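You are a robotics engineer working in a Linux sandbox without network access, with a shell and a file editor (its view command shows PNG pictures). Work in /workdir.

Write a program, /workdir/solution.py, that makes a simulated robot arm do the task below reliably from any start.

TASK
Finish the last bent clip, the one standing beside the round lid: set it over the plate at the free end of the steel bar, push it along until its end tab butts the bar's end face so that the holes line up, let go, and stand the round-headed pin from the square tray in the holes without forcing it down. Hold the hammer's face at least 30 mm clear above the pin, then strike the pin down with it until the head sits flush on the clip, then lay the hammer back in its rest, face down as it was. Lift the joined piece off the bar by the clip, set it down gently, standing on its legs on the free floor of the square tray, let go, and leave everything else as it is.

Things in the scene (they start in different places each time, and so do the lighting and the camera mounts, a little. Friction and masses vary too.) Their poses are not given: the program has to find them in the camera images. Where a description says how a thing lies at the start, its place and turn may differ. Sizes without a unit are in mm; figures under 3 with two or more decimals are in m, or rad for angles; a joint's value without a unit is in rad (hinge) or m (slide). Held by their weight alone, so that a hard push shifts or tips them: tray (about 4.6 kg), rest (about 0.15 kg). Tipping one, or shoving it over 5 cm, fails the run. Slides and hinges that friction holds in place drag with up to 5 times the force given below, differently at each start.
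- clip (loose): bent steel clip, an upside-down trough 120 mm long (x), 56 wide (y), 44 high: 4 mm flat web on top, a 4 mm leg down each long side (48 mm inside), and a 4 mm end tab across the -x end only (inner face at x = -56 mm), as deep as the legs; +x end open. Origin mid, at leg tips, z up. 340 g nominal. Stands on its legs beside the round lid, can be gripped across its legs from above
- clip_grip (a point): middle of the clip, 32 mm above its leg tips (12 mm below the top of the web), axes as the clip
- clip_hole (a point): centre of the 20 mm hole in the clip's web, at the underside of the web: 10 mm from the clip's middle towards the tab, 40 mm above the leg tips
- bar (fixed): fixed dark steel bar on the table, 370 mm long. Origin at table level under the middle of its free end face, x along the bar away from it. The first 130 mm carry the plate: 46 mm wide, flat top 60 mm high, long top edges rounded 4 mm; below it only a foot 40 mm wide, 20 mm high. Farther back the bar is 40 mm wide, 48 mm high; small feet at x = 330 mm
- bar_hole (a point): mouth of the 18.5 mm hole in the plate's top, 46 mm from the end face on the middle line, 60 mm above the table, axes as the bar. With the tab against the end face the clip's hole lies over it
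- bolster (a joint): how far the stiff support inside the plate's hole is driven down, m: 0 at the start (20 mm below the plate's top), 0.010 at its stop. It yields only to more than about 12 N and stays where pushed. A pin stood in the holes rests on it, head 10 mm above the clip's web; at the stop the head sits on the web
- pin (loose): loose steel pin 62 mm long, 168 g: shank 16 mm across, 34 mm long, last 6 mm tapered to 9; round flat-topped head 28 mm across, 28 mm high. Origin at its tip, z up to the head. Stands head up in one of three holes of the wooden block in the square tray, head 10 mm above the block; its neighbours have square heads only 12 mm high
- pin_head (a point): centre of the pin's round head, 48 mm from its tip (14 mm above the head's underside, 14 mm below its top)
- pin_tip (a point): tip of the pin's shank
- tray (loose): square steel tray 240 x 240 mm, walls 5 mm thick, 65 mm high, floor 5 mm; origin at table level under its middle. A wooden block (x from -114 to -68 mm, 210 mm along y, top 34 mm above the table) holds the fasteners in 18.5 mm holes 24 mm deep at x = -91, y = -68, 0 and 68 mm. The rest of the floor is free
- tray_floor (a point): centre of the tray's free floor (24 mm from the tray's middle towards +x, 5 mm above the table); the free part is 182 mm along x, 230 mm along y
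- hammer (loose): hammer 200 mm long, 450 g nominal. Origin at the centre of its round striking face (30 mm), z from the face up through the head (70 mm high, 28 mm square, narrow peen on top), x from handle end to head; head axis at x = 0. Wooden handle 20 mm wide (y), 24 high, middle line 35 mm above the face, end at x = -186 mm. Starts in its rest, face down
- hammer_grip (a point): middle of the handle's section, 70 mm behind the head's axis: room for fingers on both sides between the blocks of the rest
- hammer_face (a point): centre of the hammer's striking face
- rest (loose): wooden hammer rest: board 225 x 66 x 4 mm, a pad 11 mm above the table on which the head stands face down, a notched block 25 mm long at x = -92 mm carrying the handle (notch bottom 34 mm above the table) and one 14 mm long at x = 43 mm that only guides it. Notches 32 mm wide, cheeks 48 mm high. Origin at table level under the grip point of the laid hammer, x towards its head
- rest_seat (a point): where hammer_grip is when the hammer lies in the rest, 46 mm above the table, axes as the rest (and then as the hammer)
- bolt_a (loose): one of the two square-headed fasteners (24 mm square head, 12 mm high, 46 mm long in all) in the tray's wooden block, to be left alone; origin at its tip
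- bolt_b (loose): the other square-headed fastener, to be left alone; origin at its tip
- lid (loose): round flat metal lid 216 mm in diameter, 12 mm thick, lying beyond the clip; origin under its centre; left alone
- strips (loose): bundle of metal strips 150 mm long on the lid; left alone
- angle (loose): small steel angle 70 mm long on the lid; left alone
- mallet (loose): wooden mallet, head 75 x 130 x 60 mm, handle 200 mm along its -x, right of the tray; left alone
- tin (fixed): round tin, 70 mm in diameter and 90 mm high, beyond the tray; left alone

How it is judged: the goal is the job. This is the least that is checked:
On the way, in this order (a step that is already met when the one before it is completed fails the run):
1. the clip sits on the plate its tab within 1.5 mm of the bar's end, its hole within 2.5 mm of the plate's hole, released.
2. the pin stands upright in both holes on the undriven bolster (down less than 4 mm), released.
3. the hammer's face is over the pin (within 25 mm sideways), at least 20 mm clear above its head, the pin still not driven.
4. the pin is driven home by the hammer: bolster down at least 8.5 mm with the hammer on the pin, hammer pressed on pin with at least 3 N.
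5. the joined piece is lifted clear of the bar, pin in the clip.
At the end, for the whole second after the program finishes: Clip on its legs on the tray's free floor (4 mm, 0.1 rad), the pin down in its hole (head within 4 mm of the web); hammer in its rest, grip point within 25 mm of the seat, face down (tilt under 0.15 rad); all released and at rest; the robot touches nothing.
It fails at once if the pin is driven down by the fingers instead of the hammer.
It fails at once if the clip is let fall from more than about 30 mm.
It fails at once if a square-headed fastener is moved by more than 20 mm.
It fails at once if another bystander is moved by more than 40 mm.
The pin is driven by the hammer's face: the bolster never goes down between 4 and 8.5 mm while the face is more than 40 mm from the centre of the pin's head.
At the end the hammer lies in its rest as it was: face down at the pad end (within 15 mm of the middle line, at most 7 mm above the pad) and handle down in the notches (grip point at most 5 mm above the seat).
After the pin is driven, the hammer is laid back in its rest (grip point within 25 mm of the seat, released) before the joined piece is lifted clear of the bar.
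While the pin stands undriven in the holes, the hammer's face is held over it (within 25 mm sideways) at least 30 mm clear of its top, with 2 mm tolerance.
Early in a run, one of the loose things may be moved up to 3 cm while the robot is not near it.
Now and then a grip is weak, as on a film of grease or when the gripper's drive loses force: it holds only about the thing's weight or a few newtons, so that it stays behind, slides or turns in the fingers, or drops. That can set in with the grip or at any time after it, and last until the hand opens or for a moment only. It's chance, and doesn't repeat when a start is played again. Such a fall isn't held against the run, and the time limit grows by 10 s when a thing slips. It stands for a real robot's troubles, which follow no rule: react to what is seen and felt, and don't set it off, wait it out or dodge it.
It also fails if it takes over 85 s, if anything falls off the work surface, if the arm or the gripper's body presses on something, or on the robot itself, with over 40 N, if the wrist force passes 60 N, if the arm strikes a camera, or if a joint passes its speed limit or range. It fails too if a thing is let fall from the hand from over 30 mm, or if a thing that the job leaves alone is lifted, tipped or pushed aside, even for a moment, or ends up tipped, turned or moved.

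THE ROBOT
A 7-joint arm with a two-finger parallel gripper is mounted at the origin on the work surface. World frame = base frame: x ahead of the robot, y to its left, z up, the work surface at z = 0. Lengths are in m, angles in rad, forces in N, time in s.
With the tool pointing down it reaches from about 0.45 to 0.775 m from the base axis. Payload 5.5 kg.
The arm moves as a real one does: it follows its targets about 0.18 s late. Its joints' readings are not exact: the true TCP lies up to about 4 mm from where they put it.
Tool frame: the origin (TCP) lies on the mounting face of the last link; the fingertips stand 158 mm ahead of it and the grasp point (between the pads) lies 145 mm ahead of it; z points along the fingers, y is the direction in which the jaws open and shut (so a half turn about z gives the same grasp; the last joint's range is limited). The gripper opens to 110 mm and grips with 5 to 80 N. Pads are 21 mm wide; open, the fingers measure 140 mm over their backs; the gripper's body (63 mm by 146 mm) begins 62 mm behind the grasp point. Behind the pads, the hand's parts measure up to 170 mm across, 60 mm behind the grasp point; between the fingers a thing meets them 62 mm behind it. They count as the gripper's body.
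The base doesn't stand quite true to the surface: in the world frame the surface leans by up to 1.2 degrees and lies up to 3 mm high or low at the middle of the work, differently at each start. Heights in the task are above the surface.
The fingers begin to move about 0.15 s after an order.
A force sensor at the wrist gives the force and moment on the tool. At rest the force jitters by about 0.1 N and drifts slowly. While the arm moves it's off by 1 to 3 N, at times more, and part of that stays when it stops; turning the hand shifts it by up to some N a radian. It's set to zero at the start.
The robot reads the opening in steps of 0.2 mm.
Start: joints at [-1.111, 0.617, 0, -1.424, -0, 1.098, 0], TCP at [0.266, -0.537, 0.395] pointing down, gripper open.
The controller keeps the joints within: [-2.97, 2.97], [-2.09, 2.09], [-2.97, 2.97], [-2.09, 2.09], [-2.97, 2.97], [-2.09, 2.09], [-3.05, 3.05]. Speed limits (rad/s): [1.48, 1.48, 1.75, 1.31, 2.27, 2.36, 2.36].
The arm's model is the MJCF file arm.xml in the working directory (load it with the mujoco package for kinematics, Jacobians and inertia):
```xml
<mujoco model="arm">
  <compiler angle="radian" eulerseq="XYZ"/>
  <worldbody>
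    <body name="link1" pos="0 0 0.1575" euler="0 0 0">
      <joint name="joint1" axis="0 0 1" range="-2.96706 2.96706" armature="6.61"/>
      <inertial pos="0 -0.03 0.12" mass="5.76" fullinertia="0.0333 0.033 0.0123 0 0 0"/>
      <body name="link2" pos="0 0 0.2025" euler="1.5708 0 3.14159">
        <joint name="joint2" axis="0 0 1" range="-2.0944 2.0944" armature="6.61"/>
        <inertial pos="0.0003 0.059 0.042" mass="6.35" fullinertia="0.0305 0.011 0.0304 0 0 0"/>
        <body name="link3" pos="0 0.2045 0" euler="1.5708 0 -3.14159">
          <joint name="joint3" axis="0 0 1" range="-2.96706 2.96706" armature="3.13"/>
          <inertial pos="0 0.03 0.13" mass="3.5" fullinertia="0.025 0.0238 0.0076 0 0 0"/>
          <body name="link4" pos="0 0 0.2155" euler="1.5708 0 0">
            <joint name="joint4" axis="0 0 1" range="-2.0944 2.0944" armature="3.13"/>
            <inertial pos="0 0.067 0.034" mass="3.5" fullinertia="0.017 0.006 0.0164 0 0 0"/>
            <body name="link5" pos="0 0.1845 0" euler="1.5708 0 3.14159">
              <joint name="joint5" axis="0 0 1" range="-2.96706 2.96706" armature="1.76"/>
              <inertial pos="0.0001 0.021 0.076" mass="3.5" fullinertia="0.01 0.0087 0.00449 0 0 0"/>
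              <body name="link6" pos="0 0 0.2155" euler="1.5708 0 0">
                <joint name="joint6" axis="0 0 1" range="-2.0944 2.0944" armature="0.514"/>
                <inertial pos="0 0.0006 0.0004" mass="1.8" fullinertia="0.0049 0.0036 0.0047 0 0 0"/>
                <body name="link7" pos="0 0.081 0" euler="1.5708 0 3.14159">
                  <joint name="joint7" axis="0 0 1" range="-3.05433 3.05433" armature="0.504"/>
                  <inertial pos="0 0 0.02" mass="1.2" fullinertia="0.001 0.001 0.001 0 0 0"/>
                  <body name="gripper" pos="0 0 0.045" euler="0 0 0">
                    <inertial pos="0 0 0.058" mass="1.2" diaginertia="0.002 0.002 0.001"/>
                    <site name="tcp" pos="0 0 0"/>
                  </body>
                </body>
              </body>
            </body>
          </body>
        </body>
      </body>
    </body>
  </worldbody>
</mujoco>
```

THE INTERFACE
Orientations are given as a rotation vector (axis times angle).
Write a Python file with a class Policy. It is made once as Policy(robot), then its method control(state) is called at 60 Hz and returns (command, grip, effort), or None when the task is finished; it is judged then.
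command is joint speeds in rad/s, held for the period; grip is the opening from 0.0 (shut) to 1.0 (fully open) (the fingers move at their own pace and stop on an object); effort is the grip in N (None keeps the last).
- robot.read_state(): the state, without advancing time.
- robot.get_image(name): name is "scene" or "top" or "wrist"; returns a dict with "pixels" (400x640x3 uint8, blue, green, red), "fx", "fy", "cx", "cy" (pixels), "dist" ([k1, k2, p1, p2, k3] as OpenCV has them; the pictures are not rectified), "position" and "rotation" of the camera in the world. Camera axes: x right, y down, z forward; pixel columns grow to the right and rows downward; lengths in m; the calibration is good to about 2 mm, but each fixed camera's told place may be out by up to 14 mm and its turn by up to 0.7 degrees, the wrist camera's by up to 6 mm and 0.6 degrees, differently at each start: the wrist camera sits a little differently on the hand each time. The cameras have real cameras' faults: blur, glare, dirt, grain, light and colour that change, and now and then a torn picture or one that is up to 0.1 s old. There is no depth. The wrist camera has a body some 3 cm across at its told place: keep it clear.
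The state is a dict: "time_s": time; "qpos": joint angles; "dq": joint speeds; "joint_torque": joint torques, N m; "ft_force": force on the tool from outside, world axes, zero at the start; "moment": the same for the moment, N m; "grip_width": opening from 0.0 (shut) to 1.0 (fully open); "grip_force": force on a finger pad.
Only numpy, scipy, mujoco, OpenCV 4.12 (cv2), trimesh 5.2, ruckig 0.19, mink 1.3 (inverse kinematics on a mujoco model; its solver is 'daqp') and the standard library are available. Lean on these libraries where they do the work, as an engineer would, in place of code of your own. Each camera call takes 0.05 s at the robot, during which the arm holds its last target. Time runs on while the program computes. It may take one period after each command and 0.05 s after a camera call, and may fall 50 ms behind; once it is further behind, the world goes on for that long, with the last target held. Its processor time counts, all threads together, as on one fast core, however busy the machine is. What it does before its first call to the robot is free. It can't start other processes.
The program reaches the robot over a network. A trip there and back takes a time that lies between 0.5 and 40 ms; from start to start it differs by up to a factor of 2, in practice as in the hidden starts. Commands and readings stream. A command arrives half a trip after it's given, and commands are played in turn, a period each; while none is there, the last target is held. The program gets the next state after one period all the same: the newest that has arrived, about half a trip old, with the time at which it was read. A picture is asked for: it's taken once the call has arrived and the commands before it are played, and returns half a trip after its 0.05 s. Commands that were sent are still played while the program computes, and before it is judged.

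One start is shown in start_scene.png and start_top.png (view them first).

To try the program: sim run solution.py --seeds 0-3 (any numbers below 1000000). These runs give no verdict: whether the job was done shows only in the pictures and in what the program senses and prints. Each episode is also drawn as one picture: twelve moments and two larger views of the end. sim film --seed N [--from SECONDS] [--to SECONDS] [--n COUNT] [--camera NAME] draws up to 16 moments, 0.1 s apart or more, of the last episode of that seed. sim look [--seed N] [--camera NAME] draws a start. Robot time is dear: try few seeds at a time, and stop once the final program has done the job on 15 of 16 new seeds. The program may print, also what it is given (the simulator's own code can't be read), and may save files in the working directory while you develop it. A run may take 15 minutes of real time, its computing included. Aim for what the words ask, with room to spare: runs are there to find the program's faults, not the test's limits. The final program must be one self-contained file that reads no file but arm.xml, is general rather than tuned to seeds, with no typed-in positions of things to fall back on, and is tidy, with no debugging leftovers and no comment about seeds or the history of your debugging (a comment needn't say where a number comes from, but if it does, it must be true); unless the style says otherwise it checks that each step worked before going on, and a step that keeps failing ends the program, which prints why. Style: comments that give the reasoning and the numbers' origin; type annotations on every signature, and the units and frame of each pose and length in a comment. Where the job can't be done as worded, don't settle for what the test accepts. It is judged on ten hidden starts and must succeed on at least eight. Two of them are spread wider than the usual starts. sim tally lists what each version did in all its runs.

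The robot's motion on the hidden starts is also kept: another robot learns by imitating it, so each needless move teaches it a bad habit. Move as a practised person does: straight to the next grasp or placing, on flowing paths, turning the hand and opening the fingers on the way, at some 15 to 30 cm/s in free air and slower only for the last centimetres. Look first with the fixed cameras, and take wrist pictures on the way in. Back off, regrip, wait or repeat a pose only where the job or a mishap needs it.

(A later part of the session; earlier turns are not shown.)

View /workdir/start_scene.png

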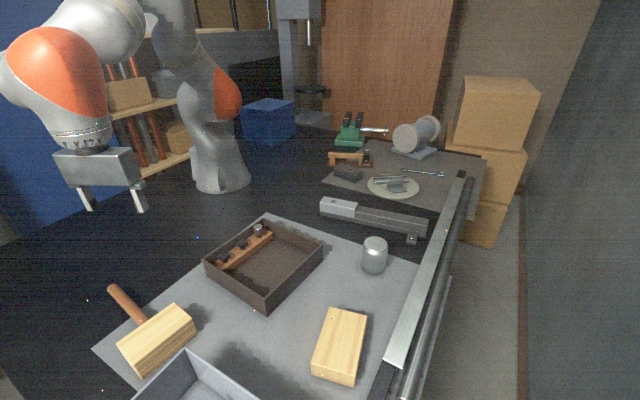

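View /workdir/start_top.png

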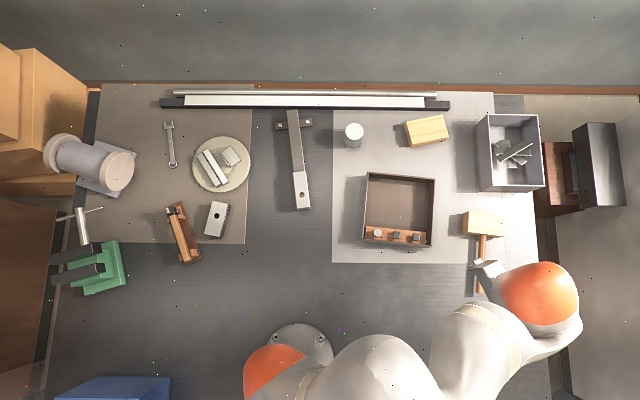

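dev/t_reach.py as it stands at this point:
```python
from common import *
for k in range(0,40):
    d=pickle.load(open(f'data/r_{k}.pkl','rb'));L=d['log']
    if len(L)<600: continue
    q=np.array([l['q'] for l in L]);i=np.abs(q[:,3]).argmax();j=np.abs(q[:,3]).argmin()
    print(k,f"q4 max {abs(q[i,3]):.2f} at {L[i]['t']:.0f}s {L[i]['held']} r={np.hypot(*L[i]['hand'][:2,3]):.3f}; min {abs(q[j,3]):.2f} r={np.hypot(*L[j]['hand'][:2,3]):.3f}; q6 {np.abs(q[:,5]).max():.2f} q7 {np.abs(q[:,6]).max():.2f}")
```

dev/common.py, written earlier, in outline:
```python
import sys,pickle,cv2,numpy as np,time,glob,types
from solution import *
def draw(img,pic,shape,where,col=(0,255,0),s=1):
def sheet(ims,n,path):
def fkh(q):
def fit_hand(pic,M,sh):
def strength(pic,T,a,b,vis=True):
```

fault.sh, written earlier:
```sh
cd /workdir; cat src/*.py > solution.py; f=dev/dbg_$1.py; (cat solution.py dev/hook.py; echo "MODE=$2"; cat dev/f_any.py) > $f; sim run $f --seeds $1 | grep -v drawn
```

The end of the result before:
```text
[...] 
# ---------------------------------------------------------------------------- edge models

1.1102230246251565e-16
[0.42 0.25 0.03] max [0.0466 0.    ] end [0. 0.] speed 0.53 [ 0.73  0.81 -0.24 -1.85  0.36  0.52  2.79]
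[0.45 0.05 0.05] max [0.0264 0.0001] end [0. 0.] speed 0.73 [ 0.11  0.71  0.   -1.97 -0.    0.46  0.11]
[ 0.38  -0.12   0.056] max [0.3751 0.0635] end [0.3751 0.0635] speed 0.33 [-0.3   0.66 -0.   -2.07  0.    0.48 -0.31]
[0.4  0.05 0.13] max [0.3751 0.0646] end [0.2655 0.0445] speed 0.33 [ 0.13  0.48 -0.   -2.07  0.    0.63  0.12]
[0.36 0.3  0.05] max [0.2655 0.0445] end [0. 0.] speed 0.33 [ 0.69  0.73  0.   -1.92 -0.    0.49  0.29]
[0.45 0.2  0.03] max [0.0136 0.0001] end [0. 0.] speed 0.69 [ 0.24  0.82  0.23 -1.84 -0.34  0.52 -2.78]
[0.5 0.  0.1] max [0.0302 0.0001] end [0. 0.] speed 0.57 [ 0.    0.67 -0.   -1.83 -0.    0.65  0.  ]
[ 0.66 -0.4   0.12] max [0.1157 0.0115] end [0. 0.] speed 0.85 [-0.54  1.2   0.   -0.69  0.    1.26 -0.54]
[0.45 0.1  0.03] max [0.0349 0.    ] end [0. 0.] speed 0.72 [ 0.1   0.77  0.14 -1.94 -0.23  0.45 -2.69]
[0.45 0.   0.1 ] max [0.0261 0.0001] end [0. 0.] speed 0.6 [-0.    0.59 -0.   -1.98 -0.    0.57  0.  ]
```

```bash
cd /workdir && python - <<'E'
import glob
fs=sorted(glob.glob('src/*.py'))
for f in fs:
    s=open(f).read().strip('\n')+'\n'
    if f!=fs[0]: s='\n\n'+s
    open(f,'w').write(s)
E
bash dev/fault.sh 108 "('grease','hammer','s.height(s.hand)>.10',0.06)"; python dev/t_reach.py | tail -1; python - <<'E'
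import sys; sys.path.insert(0,'dev')
from common import *
L=pickle.load(open('data/r_40.pkl','rb'))['log']; print(max(abs(l['q'][3]) for l in L))
E
```

```text
seed 108: ran (41.93 s, 0.52 s of it while the program computed)
  peaks (forces smoothed over 0.04 s; joint_speed as a share of its limit): {'wrist_N': 29.47, 'joint_speed': 0.49}
  printed:
     10.3 s  DBG clip short 0.9
     11.3 s  DBG clip short 0.2
     11.9 s  the clip is seated on the bar, 0.4 mm off
     19.0 s  DBG pin short -1.1
     19.6 s  the pin is seated on the bar, 1.0 mm off
     23.8 s  FAULT on
     23.9 s  the grip on the hammer is weak (5 N): squeezing harder
     24.2 s  the hammer has moved in the fingers: 8 mm, 0.12 rad
     26.9 s  DBG hammer short -0.0
     26.9 s  the pin is home: it bears 22 N, -0.8 mm from the expected height
     32.0 s  DBG hammer short -2.2
     32.6 s  the hammer is seated on the rest, 0.4 mm off
     39.5 s  DBG clip short 1.0
     40.1 s  the clip is seated on the tray, 0.5 mm off
     40.1 s  done
    mount [ 1.2 -4.  -5.1 -2.1  2.7 -3.6] table [  3.2  11.9 -16.7]
    LOG 40
1 run
39 q4 max 1.90 at 27s hammer r=0.472; min 1.28 r=0.656; q6 1.10 q7 2.18
2.0725071978917327
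```

```bash
cd /workdir && python - <<'E'
import sys; sys.path.insert(0,'dev')
from common import *
L=pickle.load(open('data/r_40.pkl','rb'))['log']
for l in L[::8]:
    if abs(l['q'][3])>2.03: print(round(l['t'],1),l['held'],l['q'][3].round(3),l['hand'][:3,3],to_twist(inverse(l['ref'])@l['hand'])[3:])
E
cat src/*.py > solution.py; python -m pyflakes solution.py; sim run solution.py --seeds 200-207 | grep -v "drawn\|printed"
```

```text
5.3 None -2.043 [0.3473 0.2542 0.0785] [ 0.0006 -0.0002  0.0003]
5.4 None -2.061 [0.3408 0.2518 0.0715] [ 0.0008 -0.0002  0.0002]
5.6 None -2.069 [0.3379 0.2512 0.0688] [ 0.0003 -0.0001  0.0001]
5.7 None -2.07 [0.3371 0.2511 0.0627] [-0.0001 -0.0001  0.0001]
5.8 None -2.068 [0.337  0.2511 0.0501] [-0.0001 -0.0001  0.    ]
6.0 None -2.064 [0.3368 0.251  0.0379] [ 0.0002  0.0001 -0.    ]
6.1 None -2.062 [0.3368 0.251  0.0324] [0.0002 0.0002 0.    ]
6.2 None -2.062 [0.3368 0.251  0.031 ] [0.0001 0.0001 0.    ]
6.4 clip -2.062 [0.3368 0.251  0.0307] [-0. -0.  0.]
6.5 clip -2.062 [0.3368 0.251  0.0309] [ 0.  0. -0.]
6.6 clip -2.064 [0.3367 0.2509 0.0352] [ 0.0004  0.0003 -0.    ]
6.8 clip -2.07 [0.337  0.2511 0.0589] [0. 0. 0.]
7.0 clip -2.072 [0.3368 0.251  0.0756] [0.0004 0.0003 0.0074]
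7.1 clip -2.071 [0.3378 0.2509 0.0975] [0.0004 0.0003 0.0618]
7.2 clip -2.059 [0.344  0.2484 0.1172] [ 0.     -0.0001  0.1534]
7.4 clip -2.043 [0.3563 0.2393 0.1275] [-0.0001 -0.0002  0.2431]
seed 200: ran (40.98 s, 0.83 s of it while the program computed)
  peaks (forces smoothed over 0.04 s; joint_speed as a share of its limit): {'wrist_N': 32.3, 'joint_speed': 0.33}
     11.5 s  the clip is seated on the bar, 0.6 mm off
     19.5 s  the pin is seated on the bar, 1.2 mm off
     26.9 s  the pin is home: it bears 23 N, 0.3 mm from the expected height
     31.5 s  the hammer is seated on the rest, 0.2 mm off
     39.2 s  the clip is seated on the tray, 0.3 mm off
     39.3 s  done
seed 201: ran (42.32 s, 1.04 s of it while the program computed)
  peaks (forces smoothed over 0.04 s; joint_speed as a share of its limit): {'wrist_N': 26.88, 'joint_speed': 0.52}
     14.0 s  the clip is seated on the bar, 0.5 mm off
     20.4 s  the pin is seated on the bar, 0.6 mm off
     28.1 s  the pin is home: it bears 22 N, -0.2 mm from the expected height
     33.0 s  the hammer is seated on the rest, 0.4 mm off
     40.5 s  the clip is seated on the tray, 0.2 mm off
     40.6 s  done
seed 202: ran (40.53 s, 0.69 s of it while the program computed)
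  peaks (forces smoothed over 0.04 s; joint_speed as a share of its limit): {'wrist_N': 27.51, 'joint_speed': 0.33}
     12.3 s  the clip is seated on the bar, 0.1 mm off
     19.8 s  the pin is seated on the bar, 0.6 mm off
     26.8 s  the pin is home: it bears 23 N, -1.1 mm from the expected height
     31.2 s  the hammer is seated on the rest, 0.3 mm off
     38.7 s  the clip is seated on the tray, 0.2 mm off
     38.8 s  done
seed 203: ran (38.95 s, 0.69 s of it while the program computed)
  peaks (forces smoothed over 0.04 s; joint_speed as a share of its limit): {'wrist_N': 34.76, 'joint_speed': 0.53}
     11.1 s  the clip is seated on the bar, 0.2 mm off
     18.3 s  the pin is seated on the bar, 0.4 mm off
     25.4 s  the pin is home: it bears 31 N, 1.4 mm from the expected height
     29.6 s  the hammer is seated on the rest, 0.3 mm off
     37.2 s  the clip is seated on the tray, 0.2 mm off
     37.2 s  done
seed 204: ran (38.52 s, 0.89 s of it while the program computed)
  peaks (forces smoothed over 0.04 s; joint_speed as a share of its limit): {'wrist_N': 25.93, 'joint_speed': 0.68}
     11.7 s  the clip is seated on the bar, 0.6 mm off
     18.6 s  the pin is seated on the bar, 0.7 mm off
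     25.4 s  the pin is home: it bears 22 N, -0.3 mm from the expected height
     29.7 s  the hammer is seated on the rest, 0.2 mm off
     36.7 s  the clip is seated on the tray, 0.5 mm off
     36.7 s  done
seed 205: ran (39.92 s, 0.82 s of it while the program computed)
  peaks (forces smoothed over 0.04 s; joint_speed as a share of its limit): {'wrist_N': 25.58, 'joint_speed': 0.35}
      6.5 s  the clip has moved in the fingers: 15 mm, -0.03 rad
      6.5 s  the clip stays behind
     13.5 s  the clip is seated on the bar, 0.9 mm off
     19.9 s  the pin is seated on the bar, 0.1 mm off
     26.6 s  the pin is home: it bears 22 N, -1.5 mm from the expected height
     31.0 s  the hammer is seated on the rest, 0.1 mm off
     38.1 s  the clip is seated on the tray, 0.1 mm off
     38.2 s  done
seed 206: ran (43.62 s, 0.85 s of it while the program computed)
  peaks (forces smoothed over 0.04 s; joint_speed as a share of its limit): {'wrist_N': 33.0, 'joint_speed': 0.33}
     10.9 s  the clip is seated on the bar, 0.4 mm off
     15.3 s  the grip on the pin is weak (0 N): squeezing harder
     15.3 s  the pin has slipped out of the fingers
     24.1 s  the pin is seated on the bar, 0.1 mm off
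     30.1 s  the pin is home: it bears 30 N, 0.9 mm from the expected height
     34.2 s  the hammer is seated on the rest, 0.4 mm off
     41.8 s  the clip is seated on the tray, 0.1 mm off
     41.9 s  done
seed 207: ran (42.51 s, 0.79 s of it while the program computed)
  peaks (forces smoothed over 0.04 s; joint_speed as a share of its limit): {'wrist_N': 24.72, 'joint_speed': 0.39}
      9.1 s  the grip on the clip is weak (8 N): squeezing harder
     13.7 s  the clip is seated on the bar, 1.3 mm off
     21.2 s  the pin is seated on the bar, 0.6 mm off
     24.7 s  the hammer has moved in the fingers: 4 mm, -0.02 rad
     26.9 s  the grip on the hammer is weak (66 N): squeezing harder
     26.9 s  the hammer has moved in the fingers: 5 mm, 0.05 rad
     26.9 s  the hammer is not held firmly enough to strike
     29.1 s  the pin is home: it bears 23 N, -0.4 mm from the expected height
     33.9 s  the hammer is seated on the rest, 3.4 mm off
     40.7 s  the clip is seated on the tray, 0.5 mm off
     40.7 s  done
8 run
```

```bash
cd /workdir && sim run solution.py --seeds 208-215 | grep -v "drawn\|printed"; python - <<'E'
import cv2,glob,numpy as np
ims=[]
for s in range(200,216):
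    im=cv2.imread(sorted(glob.glob(f'/workdir/pics/film_*_{s}.png'))[-1]); e=im[675:]
    w=cv2.resize(e[:,:600],(400,300)); t=cv2.resize(e[60:360,640:1140],(500,300)); x=np.hstack([w,t]); cv2.putText(x,str(s),(410,20),0,.7,(0,255,255),2); ims.append(x)
for n,part in enumerate((ims[:8],ims[8:])): cv2.imwrite(f'/workdir/pics/end{n}.png',np.vstack([np.hstack(part[i:i+2]) for i in range(0,8,2)]))
E
```

View /workdir/pics/end0.png

View /workdir/pics/end1.png

```text
seed 208: ran (39.94 s, 0.78 s of it while the program computed)
  peaks (forces smoothed over 0.04 s; joint_speed as a share of its limit): {'wrist_N': 26.07, 'joint_speed': 0.52}
     11.5 s  the clip is seated on the bar, 0.3 mm off
     18.9 s  the pin is seated on the bar, 0.5 mm off
     25.9 s  the pin is home: it bears 22 N, -0.7 mm from the expected height
     30.4 s  the hammer is seated on the rest, 0.2 mm off
     38.1 s  the clip is seated on the tray, 0.3 mm off
     38.2 s  done
seed 209: ran (38.76 s, 0.69 s of it while the program computed)
  peaks (forces smoothed over 0.04 s; joint_speed as a share of its limit): {'wrist_N': 25.35, 'joint_speed': 0.59}
     12.2 s  the clip is seated on the bar, 0.4 mm off
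     19.5 s  the pin is seated on the bar, 0.3 mm off
     25.7 s  the pin is home: it bears 22 N, -1.1 mm from the expected height
     29.9 s  the hammer is seated on the rest, 0.4 mm off
     37.0 s  the clip is seated on the tray, 0.3 mm off
     37.0 s  done
seed 210: ran (40.84 s, 0.8 s of it while the program computed)
  peaks (forces smoothed over 0.04 s; joint_speed as a share of its limit): {'wrist_N': 29.47, 'joint_speed': 0.46}
     11.5 s  the clip is seated on the bar, 0.5 mm off
     19.3 s  the pin is seated on the bar, 0.3 mm off
     26.6 s  the pin is home: it bears 25 N, 0.1 mm from the expected height
     31.3 s  the hammer is seated on the rest, 0.3 mm off
     39.0 s  the clip is seated on the tray, 0.2 mm off
     39.1 s  done
seed 211: ran (41.81 s, 0.61 s of it while the program computed)
  peaks (forces smoothed over 0.04 s; joint_speed as a share of its limit): {'wrist_N': 27.56, 'joint_speed': 0.55}
     12.8 s  the clip is seated on the bar, 0.5 mm off
     19.3 s  the pin is seated on the bar, 0.5 mm off
     25.0 s  the hammer has moved in the fingers: 3 mm, -0.01 rad
     26.6 s  the pin is home: it bears 23 N, -2.1 mm from the expected height
     32.3 s  the hammer is seated on the rest, 0.3 mm off
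     36.0 s  the clip has moved in the fingers: 5 mm, 0.02 rad
     40.0 s  the clip is seated on the tray, 0.4 mm off
     40.0 s  done
seed 212: ran (39.64 s, 0.72 s of it while the program computed)
  peaks (forces smoothed over 0.04 s; joint_speed as a share of its limit): {'wrist_N': 25.35, 'joint_speed': 0.54}
     11.6 s  the clip is seated on the bar, 0.4 mm off
     20.1 s  the pin is seated on the bar, 1.0 mm off
     26.2 s  the pin is home: it bears 23 N, -0.7 mm from the expected height
     30.1 s  the hammer is seated on the rest, 0.3 mm off
     37.9 s  the clip is seated on the tray, 0.1 mm off
     37.9 s  done
seed 213: ran (41.51 s, 0.68 s of it while the program computed)
  peaks (forces smoothed over 0.04 s; joint_speed as a share of its limit): {'wrist_N': 26.5, 'joint_speed': 0.33}
     11.7 s  the clip is seated on the bar, 0.1 mm off
     18.3 s  the pin is seated on the bar, 0.8 mm off
     22.4 s  the hammer has moved in the fingers: 2 mm, 0.02 rad
     26.0 s  the pin is home: it bears 23 N, -1.0 mm from the expected height
     31.9 s  the hammer is seated on the rest, 0.4 mm off
     39.7 s  the clip is seated on the tray, 0.4 mm off
     39.8 s  done
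seed 214: ran (37.89 s, 0.69 s of it while the program computed)
  peaks (forces smoothed over 0.04 s; joint_speed as a share of its limit): {'wrist_N': 27.76, 'joint_speed': 0.34}
     11.5 s  the clip is seated on the bar, 1.1 mm off
     18.8 s  the pin is seated on the bar, 1.8 mm off
     25.3 s  the pin is home: it bears 23 N, -1.3 mm from the expected height
     29.3 s  the hammer is seated on the rest, 1.5 mm off
     36.1 s  the clip is seated on the tray, 0.4 mm off
     36.1 s  done
seed 215: ran (39.37 s, 0.72 s of it while the program computed)
  peaks (forces smoothed over 0.04 s; joint_speed as a share of its limit): {'wrist_N': 24.27, 'joint_speed': 0.56}
     13.2 s  the clip is seated on the bar, 0.9 mm off
     20.0 s  the pin is seated on the bar, 0.5 mm off
     26.4 s  the pin is home: it bears 23 N, -0.7 mm from the expected height
     30.5 s  the hammer is seated on the rest, 0.6 mm off
     37.6 s  the clip is seated on the tray, 0.2 mm off
     37.7 s  done
8 run
```

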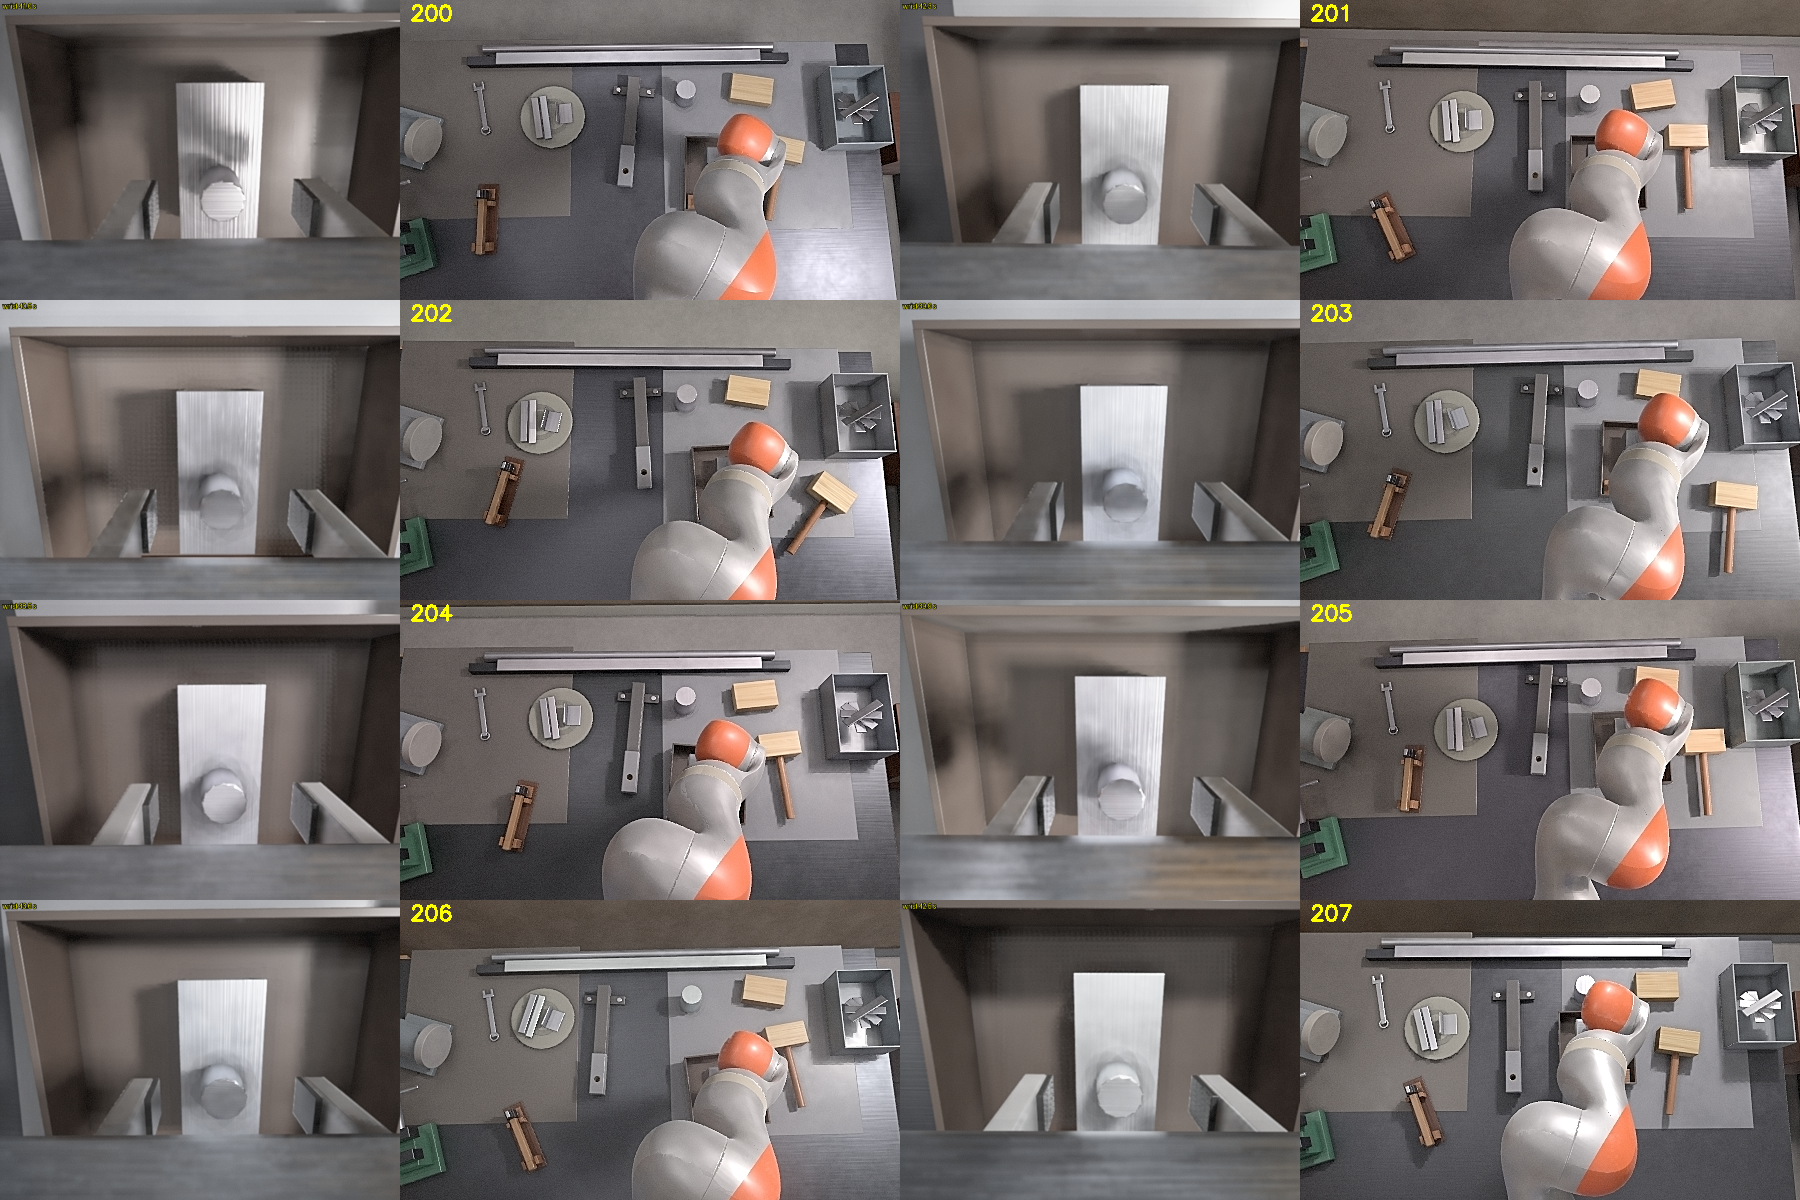

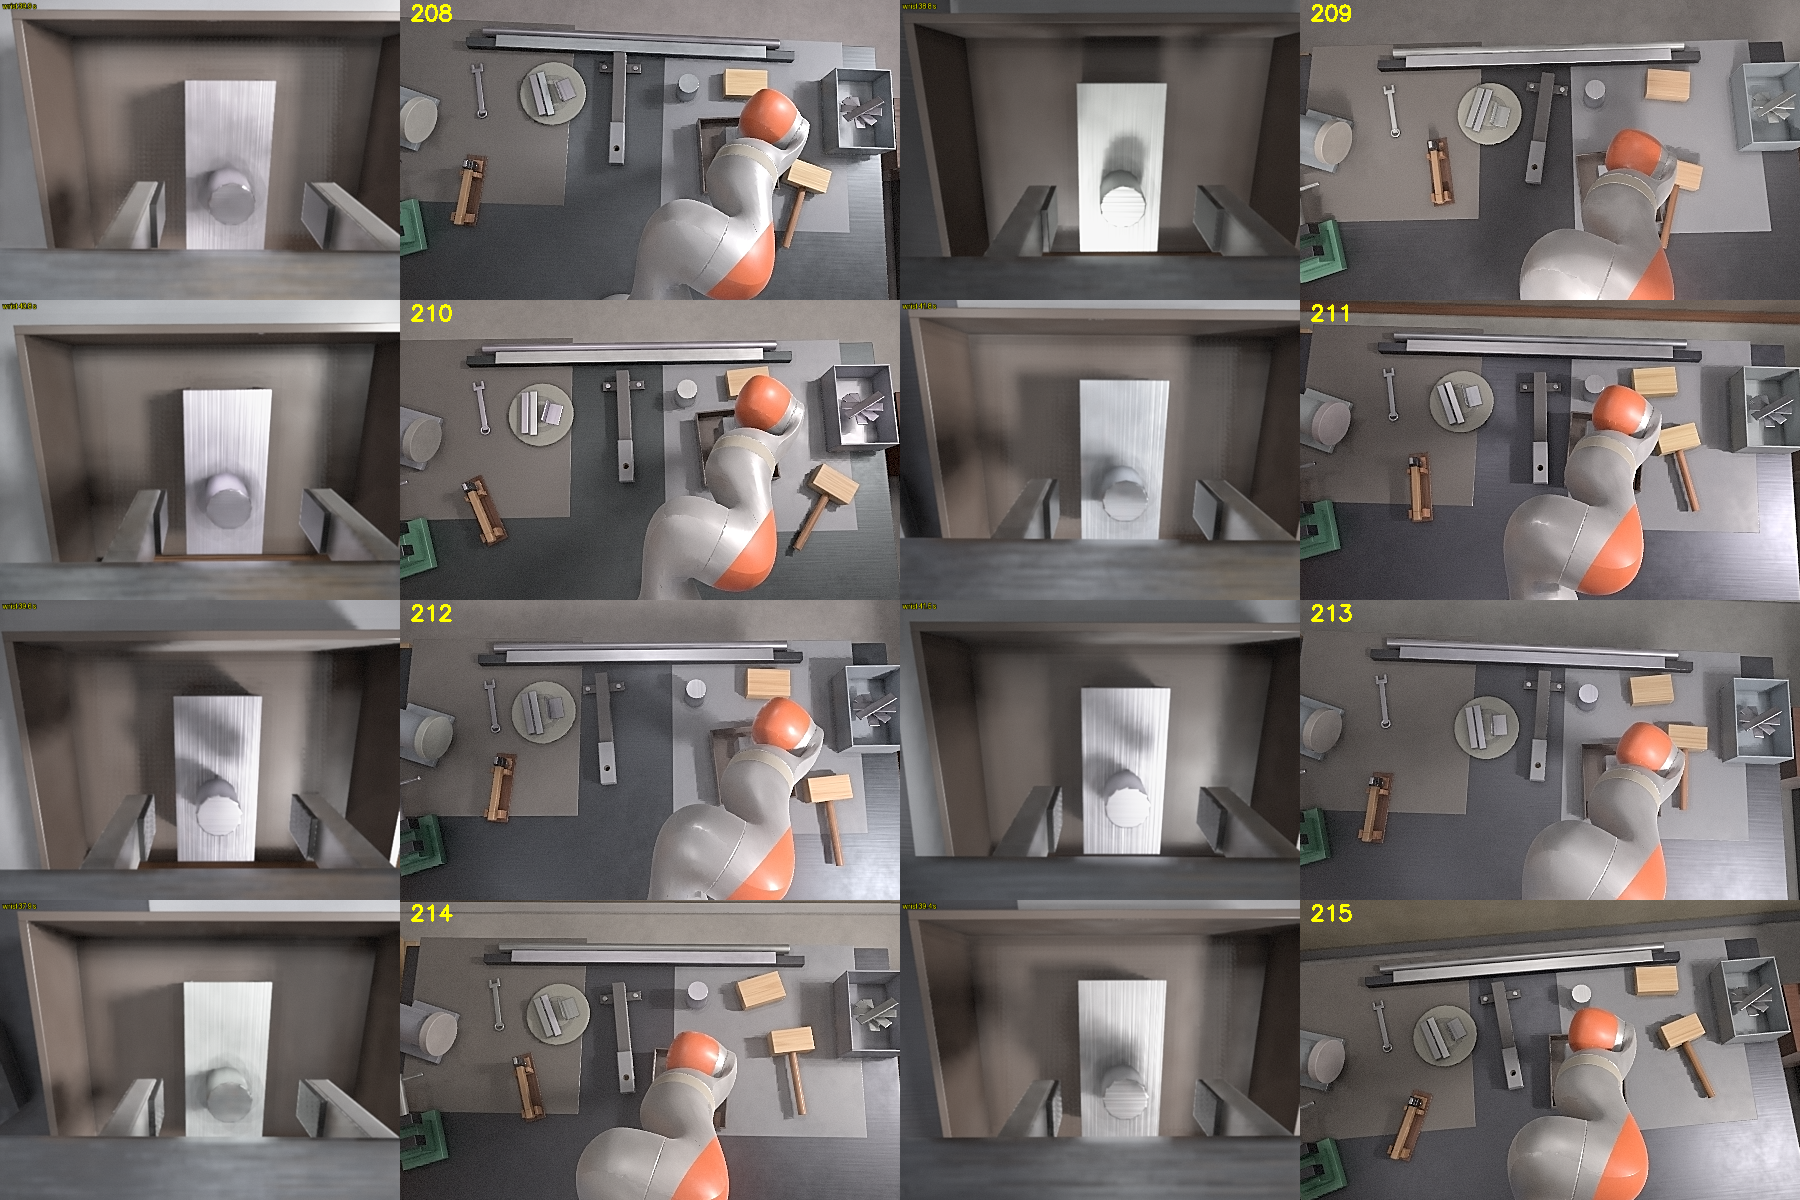

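```bash
cd /workdir && sim tally | tail -7; python -m pyflakes solution.py; grep -n -i "dbg\|seed\|debug\|open(" solution.py; wc -l solution.py; python - <<'E'
import ast
t=ast.parse(open('/workdir/solution.py').read())
print([f.name for f in ast.walk(t) if isinstance(f,ast.FunctionDef) and (f.returns is None or any(x.annotation is None and x.arg!='self' for x in f.args.args))])
E
```

```text
version 23, dev/dbg_34.py: 1 runs, on seeds 34; peak wrist force 26 N, highest fall 1 mm, largest shift of a thing to be left alone 0 mm
version 24, dev/dbg_35.py: 1 runs, on seeds 35; peak wrist force 12 N, highest fall 94 mm, largest shift of a thing to be left alone 0 mm
version 25, dev/dbg_36.py: 1 runs, on seeds 36; peak wrist force 30 N, highest fall 129 mm, largest shift of a thing to be left alone 0 mm
version 26, solution.py: 8 runs, on seeds 100-107; peak wrist force 35 N, highest fall 6 mm, largest shift of a thing to be left alone 0 mm
version 27, solution.py: 8 runs, on seeds 108-115; peak wrist force 34 N, highest fall 1 mm, largest shift of a thing to be left alone 0 mm
version 28, dev/dbg_108.py: 1 runs, on seeds 108; peak wrist force 30 N, highest fall 1 mm, largest shift of a thing to be left alone 0 mm
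version 29, solution.py as it stands: 16 runs, on seeds 200-215; peak wrist force 35 N, highest fall 14 mm, largest shift of a thing to be left alone 0 mm
1668 solution.py
[]
```

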